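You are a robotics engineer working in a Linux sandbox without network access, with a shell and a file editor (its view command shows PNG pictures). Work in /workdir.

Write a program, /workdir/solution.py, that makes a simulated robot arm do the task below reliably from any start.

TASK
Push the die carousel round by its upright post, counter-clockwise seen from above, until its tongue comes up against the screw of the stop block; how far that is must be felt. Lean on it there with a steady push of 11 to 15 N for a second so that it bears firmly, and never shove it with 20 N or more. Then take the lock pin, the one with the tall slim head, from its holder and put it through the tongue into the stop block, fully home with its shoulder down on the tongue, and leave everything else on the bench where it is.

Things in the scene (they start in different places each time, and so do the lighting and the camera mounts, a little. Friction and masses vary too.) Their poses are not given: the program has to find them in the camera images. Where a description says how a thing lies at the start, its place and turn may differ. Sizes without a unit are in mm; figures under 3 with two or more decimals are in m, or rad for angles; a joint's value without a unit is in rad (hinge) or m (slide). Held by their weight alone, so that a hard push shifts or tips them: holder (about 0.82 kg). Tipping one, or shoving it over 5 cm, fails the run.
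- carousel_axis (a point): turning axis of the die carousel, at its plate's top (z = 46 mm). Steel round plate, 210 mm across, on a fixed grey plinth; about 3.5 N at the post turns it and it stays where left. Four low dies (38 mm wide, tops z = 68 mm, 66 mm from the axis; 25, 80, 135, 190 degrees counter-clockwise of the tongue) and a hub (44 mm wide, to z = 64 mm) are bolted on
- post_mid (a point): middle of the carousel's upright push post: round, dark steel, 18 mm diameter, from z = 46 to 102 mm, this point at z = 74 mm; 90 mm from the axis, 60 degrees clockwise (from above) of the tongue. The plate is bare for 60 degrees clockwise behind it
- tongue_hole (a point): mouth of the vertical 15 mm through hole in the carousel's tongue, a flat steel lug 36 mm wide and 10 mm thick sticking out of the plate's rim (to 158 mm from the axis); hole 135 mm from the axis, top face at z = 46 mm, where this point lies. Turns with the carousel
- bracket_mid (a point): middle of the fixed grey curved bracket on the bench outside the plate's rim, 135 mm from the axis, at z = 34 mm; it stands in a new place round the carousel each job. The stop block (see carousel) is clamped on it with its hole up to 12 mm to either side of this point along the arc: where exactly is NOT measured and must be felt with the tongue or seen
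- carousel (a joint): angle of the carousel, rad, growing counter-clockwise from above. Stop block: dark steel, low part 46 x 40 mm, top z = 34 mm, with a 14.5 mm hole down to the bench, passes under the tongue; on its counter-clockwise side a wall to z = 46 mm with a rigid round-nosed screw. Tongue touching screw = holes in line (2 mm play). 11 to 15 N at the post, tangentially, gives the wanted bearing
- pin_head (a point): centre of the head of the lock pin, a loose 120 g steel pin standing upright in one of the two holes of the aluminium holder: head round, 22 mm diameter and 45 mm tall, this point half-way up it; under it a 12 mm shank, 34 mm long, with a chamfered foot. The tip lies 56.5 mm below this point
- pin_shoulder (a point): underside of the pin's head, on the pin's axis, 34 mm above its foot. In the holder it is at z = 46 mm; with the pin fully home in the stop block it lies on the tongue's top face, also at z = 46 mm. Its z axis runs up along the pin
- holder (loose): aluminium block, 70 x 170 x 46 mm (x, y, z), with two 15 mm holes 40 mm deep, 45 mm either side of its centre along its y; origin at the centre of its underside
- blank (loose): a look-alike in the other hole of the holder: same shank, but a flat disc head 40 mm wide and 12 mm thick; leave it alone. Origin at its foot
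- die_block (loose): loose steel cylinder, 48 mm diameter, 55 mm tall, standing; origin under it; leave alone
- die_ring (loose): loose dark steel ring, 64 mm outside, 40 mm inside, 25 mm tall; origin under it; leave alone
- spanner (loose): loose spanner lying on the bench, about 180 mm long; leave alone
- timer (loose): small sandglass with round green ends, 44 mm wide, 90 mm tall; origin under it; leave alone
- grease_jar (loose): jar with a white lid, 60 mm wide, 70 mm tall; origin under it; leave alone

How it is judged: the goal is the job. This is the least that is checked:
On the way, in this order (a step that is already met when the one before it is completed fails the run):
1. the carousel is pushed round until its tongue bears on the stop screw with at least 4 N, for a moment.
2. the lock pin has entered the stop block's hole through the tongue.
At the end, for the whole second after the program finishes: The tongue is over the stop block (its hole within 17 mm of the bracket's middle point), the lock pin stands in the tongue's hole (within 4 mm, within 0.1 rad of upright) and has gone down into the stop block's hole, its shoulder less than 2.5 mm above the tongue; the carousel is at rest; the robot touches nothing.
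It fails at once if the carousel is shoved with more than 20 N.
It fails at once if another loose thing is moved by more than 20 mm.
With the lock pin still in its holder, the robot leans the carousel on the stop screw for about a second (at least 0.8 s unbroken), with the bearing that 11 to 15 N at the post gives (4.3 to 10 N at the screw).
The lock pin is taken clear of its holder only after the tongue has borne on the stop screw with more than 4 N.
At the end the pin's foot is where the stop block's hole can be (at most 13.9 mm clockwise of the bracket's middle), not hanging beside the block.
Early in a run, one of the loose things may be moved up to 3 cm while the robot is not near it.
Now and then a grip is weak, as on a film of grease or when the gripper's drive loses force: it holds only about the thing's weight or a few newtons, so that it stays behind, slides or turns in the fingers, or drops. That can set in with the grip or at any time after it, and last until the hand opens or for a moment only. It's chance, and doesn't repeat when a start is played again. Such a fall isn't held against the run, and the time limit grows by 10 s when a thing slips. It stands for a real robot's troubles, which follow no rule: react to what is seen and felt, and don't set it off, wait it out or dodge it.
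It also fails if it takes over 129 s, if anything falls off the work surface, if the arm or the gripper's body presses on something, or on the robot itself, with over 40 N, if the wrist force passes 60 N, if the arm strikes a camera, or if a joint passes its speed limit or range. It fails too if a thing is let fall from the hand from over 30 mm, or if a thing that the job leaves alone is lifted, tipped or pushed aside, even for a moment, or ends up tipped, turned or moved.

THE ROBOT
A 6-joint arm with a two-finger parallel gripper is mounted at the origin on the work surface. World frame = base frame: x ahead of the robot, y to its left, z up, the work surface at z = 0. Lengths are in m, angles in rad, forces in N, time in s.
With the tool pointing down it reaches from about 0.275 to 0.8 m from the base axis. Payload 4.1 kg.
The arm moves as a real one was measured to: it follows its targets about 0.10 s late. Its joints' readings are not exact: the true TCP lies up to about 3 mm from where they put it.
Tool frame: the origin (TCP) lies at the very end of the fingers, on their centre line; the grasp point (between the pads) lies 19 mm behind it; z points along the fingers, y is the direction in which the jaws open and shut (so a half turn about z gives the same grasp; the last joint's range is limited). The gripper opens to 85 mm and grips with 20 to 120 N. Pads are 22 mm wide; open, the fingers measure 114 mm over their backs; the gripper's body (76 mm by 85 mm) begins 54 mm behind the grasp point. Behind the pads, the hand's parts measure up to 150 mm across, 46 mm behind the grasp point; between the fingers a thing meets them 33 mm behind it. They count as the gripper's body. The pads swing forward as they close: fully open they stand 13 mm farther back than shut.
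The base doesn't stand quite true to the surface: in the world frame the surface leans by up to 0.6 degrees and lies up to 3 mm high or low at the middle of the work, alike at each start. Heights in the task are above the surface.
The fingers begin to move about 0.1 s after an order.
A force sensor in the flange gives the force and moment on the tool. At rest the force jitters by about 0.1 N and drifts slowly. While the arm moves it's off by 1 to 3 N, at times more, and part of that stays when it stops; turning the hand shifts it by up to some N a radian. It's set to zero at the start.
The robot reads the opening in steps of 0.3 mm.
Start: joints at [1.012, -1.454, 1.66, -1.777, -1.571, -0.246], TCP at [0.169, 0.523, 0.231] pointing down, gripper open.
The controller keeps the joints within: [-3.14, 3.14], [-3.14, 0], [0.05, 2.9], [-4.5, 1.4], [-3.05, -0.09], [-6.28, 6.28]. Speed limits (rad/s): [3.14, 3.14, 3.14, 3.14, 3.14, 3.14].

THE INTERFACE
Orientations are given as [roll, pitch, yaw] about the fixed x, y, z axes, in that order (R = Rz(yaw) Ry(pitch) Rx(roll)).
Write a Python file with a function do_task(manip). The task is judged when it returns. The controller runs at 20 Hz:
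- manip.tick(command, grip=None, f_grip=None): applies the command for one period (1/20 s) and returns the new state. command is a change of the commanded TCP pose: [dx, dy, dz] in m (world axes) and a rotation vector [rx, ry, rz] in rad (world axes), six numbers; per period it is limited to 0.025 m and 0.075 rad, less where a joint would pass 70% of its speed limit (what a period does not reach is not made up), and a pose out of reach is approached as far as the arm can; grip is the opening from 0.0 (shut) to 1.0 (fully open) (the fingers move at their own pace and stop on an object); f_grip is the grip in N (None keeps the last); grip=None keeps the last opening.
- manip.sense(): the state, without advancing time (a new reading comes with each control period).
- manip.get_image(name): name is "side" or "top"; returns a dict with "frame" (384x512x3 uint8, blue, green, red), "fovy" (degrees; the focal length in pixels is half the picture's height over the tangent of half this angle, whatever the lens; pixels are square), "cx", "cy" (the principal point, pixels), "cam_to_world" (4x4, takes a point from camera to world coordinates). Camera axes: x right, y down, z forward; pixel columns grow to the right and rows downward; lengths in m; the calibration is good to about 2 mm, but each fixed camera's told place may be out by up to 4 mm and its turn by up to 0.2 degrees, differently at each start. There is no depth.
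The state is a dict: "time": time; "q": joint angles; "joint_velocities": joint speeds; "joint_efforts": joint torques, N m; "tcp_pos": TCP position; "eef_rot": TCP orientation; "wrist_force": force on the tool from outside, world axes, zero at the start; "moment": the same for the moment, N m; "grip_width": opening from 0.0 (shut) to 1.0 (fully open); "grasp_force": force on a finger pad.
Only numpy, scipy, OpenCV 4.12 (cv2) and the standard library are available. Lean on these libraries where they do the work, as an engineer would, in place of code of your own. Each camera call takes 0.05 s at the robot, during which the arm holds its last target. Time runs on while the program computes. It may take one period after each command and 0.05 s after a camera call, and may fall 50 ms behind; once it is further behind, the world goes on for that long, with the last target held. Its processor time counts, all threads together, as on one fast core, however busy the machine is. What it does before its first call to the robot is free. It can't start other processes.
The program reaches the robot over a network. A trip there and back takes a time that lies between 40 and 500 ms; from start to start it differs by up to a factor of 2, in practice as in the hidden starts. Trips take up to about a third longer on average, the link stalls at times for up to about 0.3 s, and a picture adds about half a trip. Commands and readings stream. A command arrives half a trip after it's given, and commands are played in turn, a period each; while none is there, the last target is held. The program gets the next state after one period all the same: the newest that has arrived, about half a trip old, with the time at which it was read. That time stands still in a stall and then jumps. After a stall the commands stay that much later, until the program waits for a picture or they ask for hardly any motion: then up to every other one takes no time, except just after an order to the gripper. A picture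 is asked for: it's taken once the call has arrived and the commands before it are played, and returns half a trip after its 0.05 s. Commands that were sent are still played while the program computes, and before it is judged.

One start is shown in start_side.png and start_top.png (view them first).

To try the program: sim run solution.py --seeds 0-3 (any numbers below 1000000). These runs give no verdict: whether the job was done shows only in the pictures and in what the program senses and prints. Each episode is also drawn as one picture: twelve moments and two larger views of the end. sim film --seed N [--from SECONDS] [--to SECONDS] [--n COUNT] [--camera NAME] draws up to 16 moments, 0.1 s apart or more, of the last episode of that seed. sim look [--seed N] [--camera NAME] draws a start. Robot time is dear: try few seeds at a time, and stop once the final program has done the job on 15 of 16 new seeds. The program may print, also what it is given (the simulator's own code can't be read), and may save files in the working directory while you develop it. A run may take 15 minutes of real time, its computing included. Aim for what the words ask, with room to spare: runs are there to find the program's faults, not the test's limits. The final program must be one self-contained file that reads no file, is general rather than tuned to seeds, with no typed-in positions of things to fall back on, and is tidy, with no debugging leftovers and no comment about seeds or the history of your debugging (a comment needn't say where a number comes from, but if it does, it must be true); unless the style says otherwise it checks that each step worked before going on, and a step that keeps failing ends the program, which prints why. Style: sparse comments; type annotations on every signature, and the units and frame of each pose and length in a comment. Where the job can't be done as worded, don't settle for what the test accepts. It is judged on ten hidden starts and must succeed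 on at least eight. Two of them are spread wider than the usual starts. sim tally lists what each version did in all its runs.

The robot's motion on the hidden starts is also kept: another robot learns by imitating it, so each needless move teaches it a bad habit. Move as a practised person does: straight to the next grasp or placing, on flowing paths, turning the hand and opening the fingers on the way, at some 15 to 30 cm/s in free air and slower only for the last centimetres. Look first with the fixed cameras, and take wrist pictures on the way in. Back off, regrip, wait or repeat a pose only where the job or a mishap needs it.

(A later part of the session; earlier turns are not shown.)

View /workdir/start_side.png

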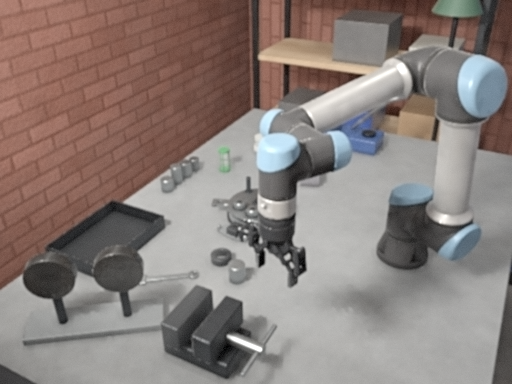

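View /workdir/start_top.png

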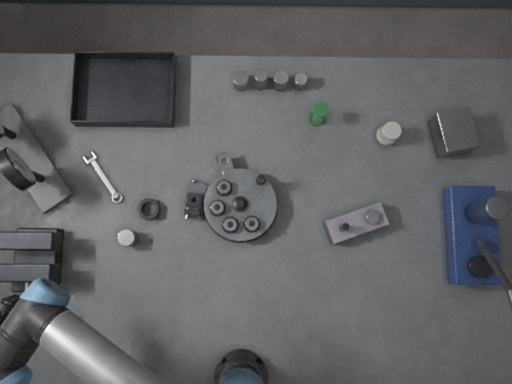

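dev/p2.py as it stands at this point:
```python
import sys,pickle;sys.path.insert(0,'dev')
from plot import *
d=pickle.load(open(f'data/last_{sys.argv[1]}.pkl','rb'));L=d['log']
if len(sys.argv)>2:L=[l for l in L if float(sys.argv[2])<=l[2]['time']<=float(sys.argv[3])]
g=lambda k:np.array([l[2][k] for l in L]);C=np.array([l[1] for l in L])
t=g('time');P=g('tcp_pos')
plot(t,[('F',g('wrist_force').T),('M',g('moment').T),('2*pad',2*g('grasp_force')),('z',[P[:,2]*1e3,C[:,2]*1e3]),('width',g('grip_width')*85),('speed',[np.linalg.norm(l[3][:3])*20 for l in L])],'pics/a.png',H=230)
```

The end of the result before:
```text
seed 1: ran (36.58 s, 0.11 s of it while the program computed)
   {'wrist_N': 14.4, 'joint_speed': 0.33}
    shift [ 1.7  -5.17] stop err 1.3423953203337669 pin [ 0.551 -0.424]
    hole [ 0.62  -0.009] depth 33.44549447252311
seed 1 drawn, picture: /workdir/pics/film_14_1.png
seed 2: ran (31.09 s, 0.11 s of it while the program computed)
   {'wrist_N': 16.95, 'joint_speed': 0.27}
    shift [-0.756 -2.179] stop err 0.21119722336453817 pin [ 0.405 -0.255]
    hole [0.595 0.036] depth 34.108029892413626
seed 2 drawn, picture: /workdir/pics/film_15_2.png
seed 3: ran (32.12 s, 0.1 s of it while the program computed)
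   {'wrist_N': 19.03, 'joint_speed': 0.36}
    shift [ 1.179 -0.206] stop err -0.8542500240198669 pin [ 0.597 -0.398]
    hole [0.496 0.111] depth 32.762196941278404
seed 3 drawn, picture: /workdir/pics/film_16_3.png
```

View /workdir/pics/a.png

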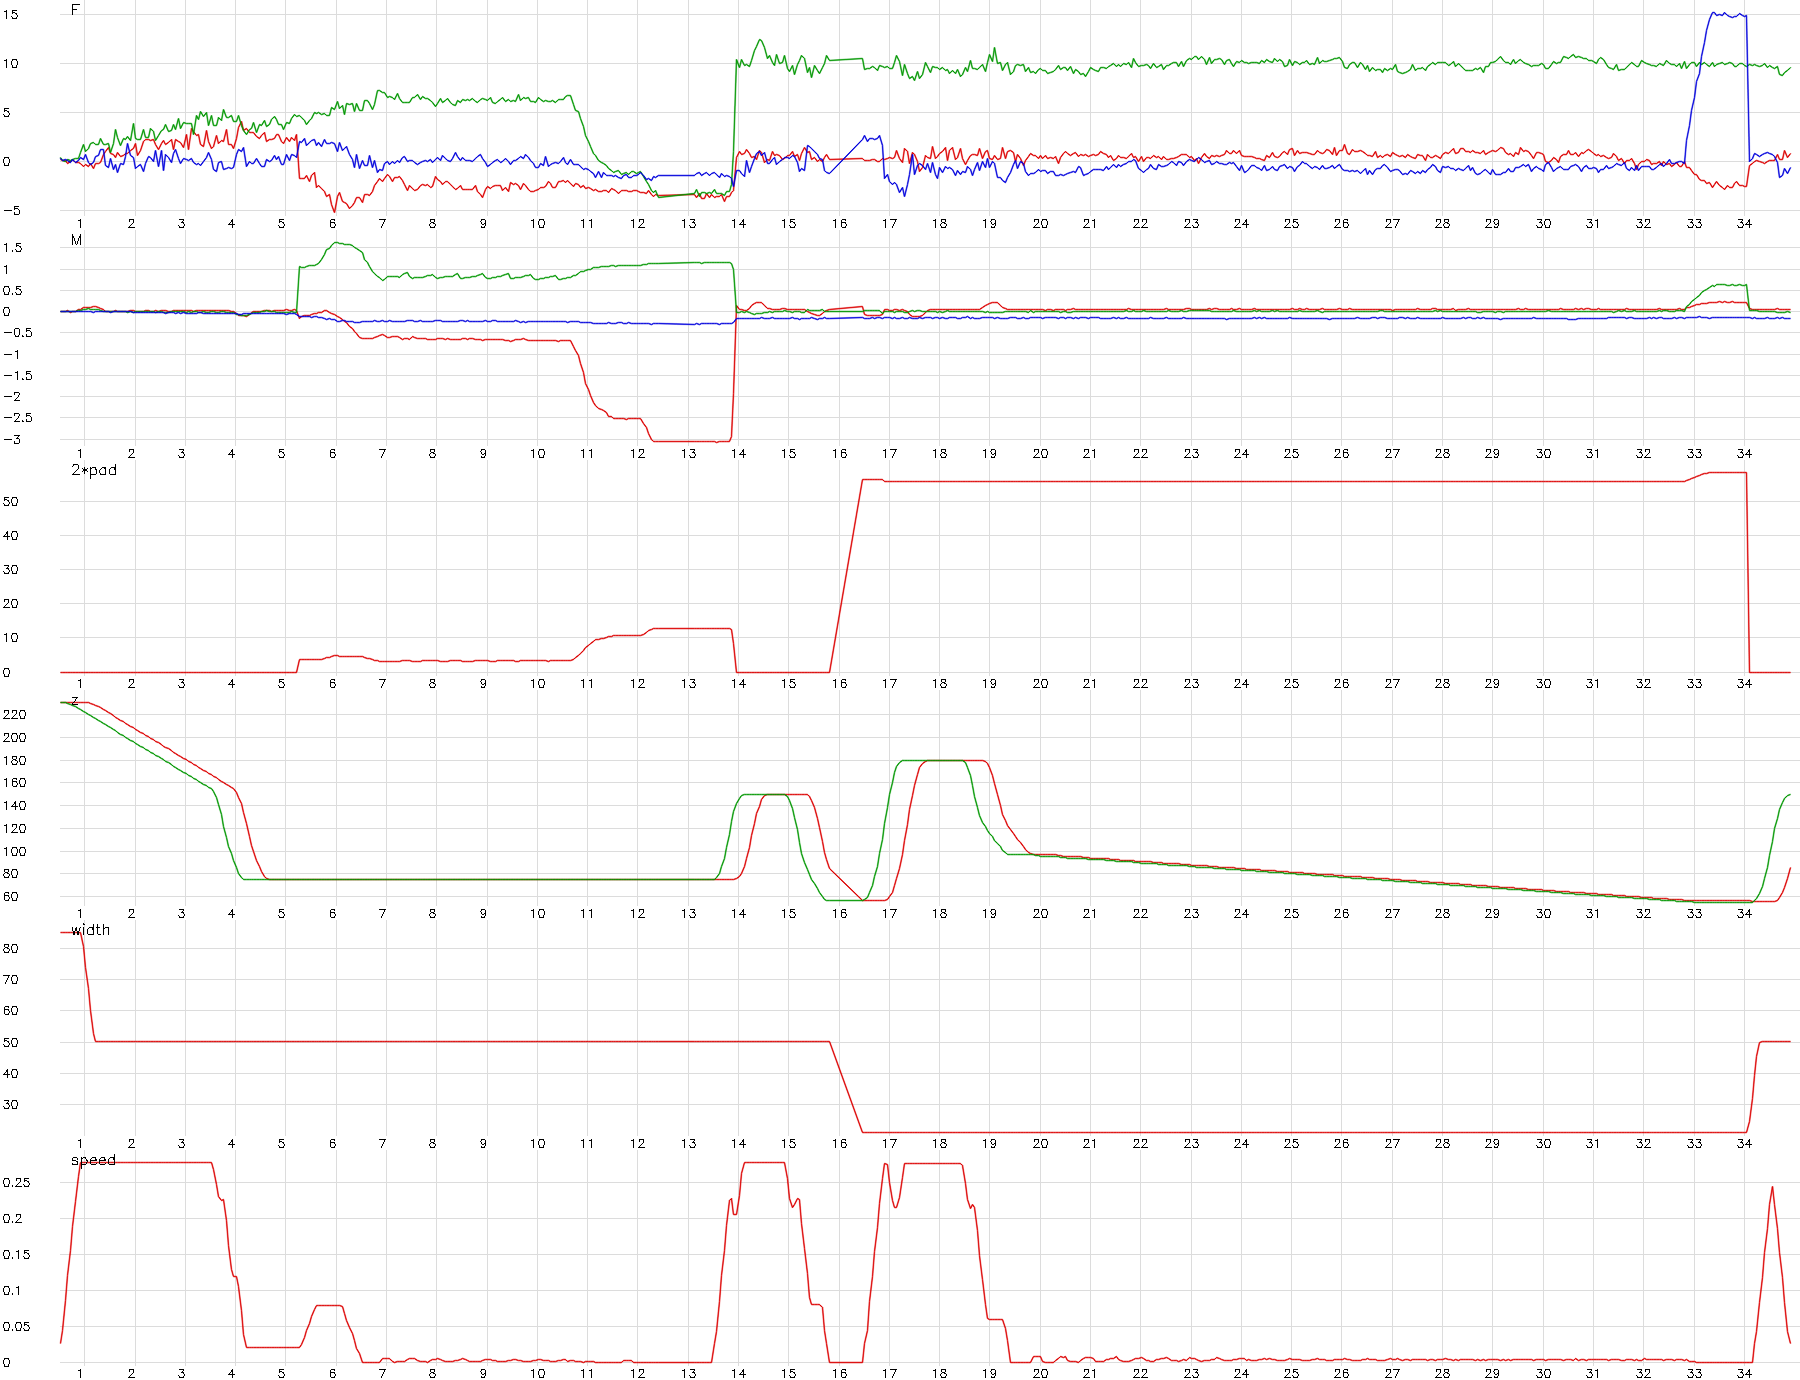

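```bash
cd /workdir; python3 dev/p2.py 3
```

View /workdir/pics/a.png

View /workdir/pics/film_16_3.png

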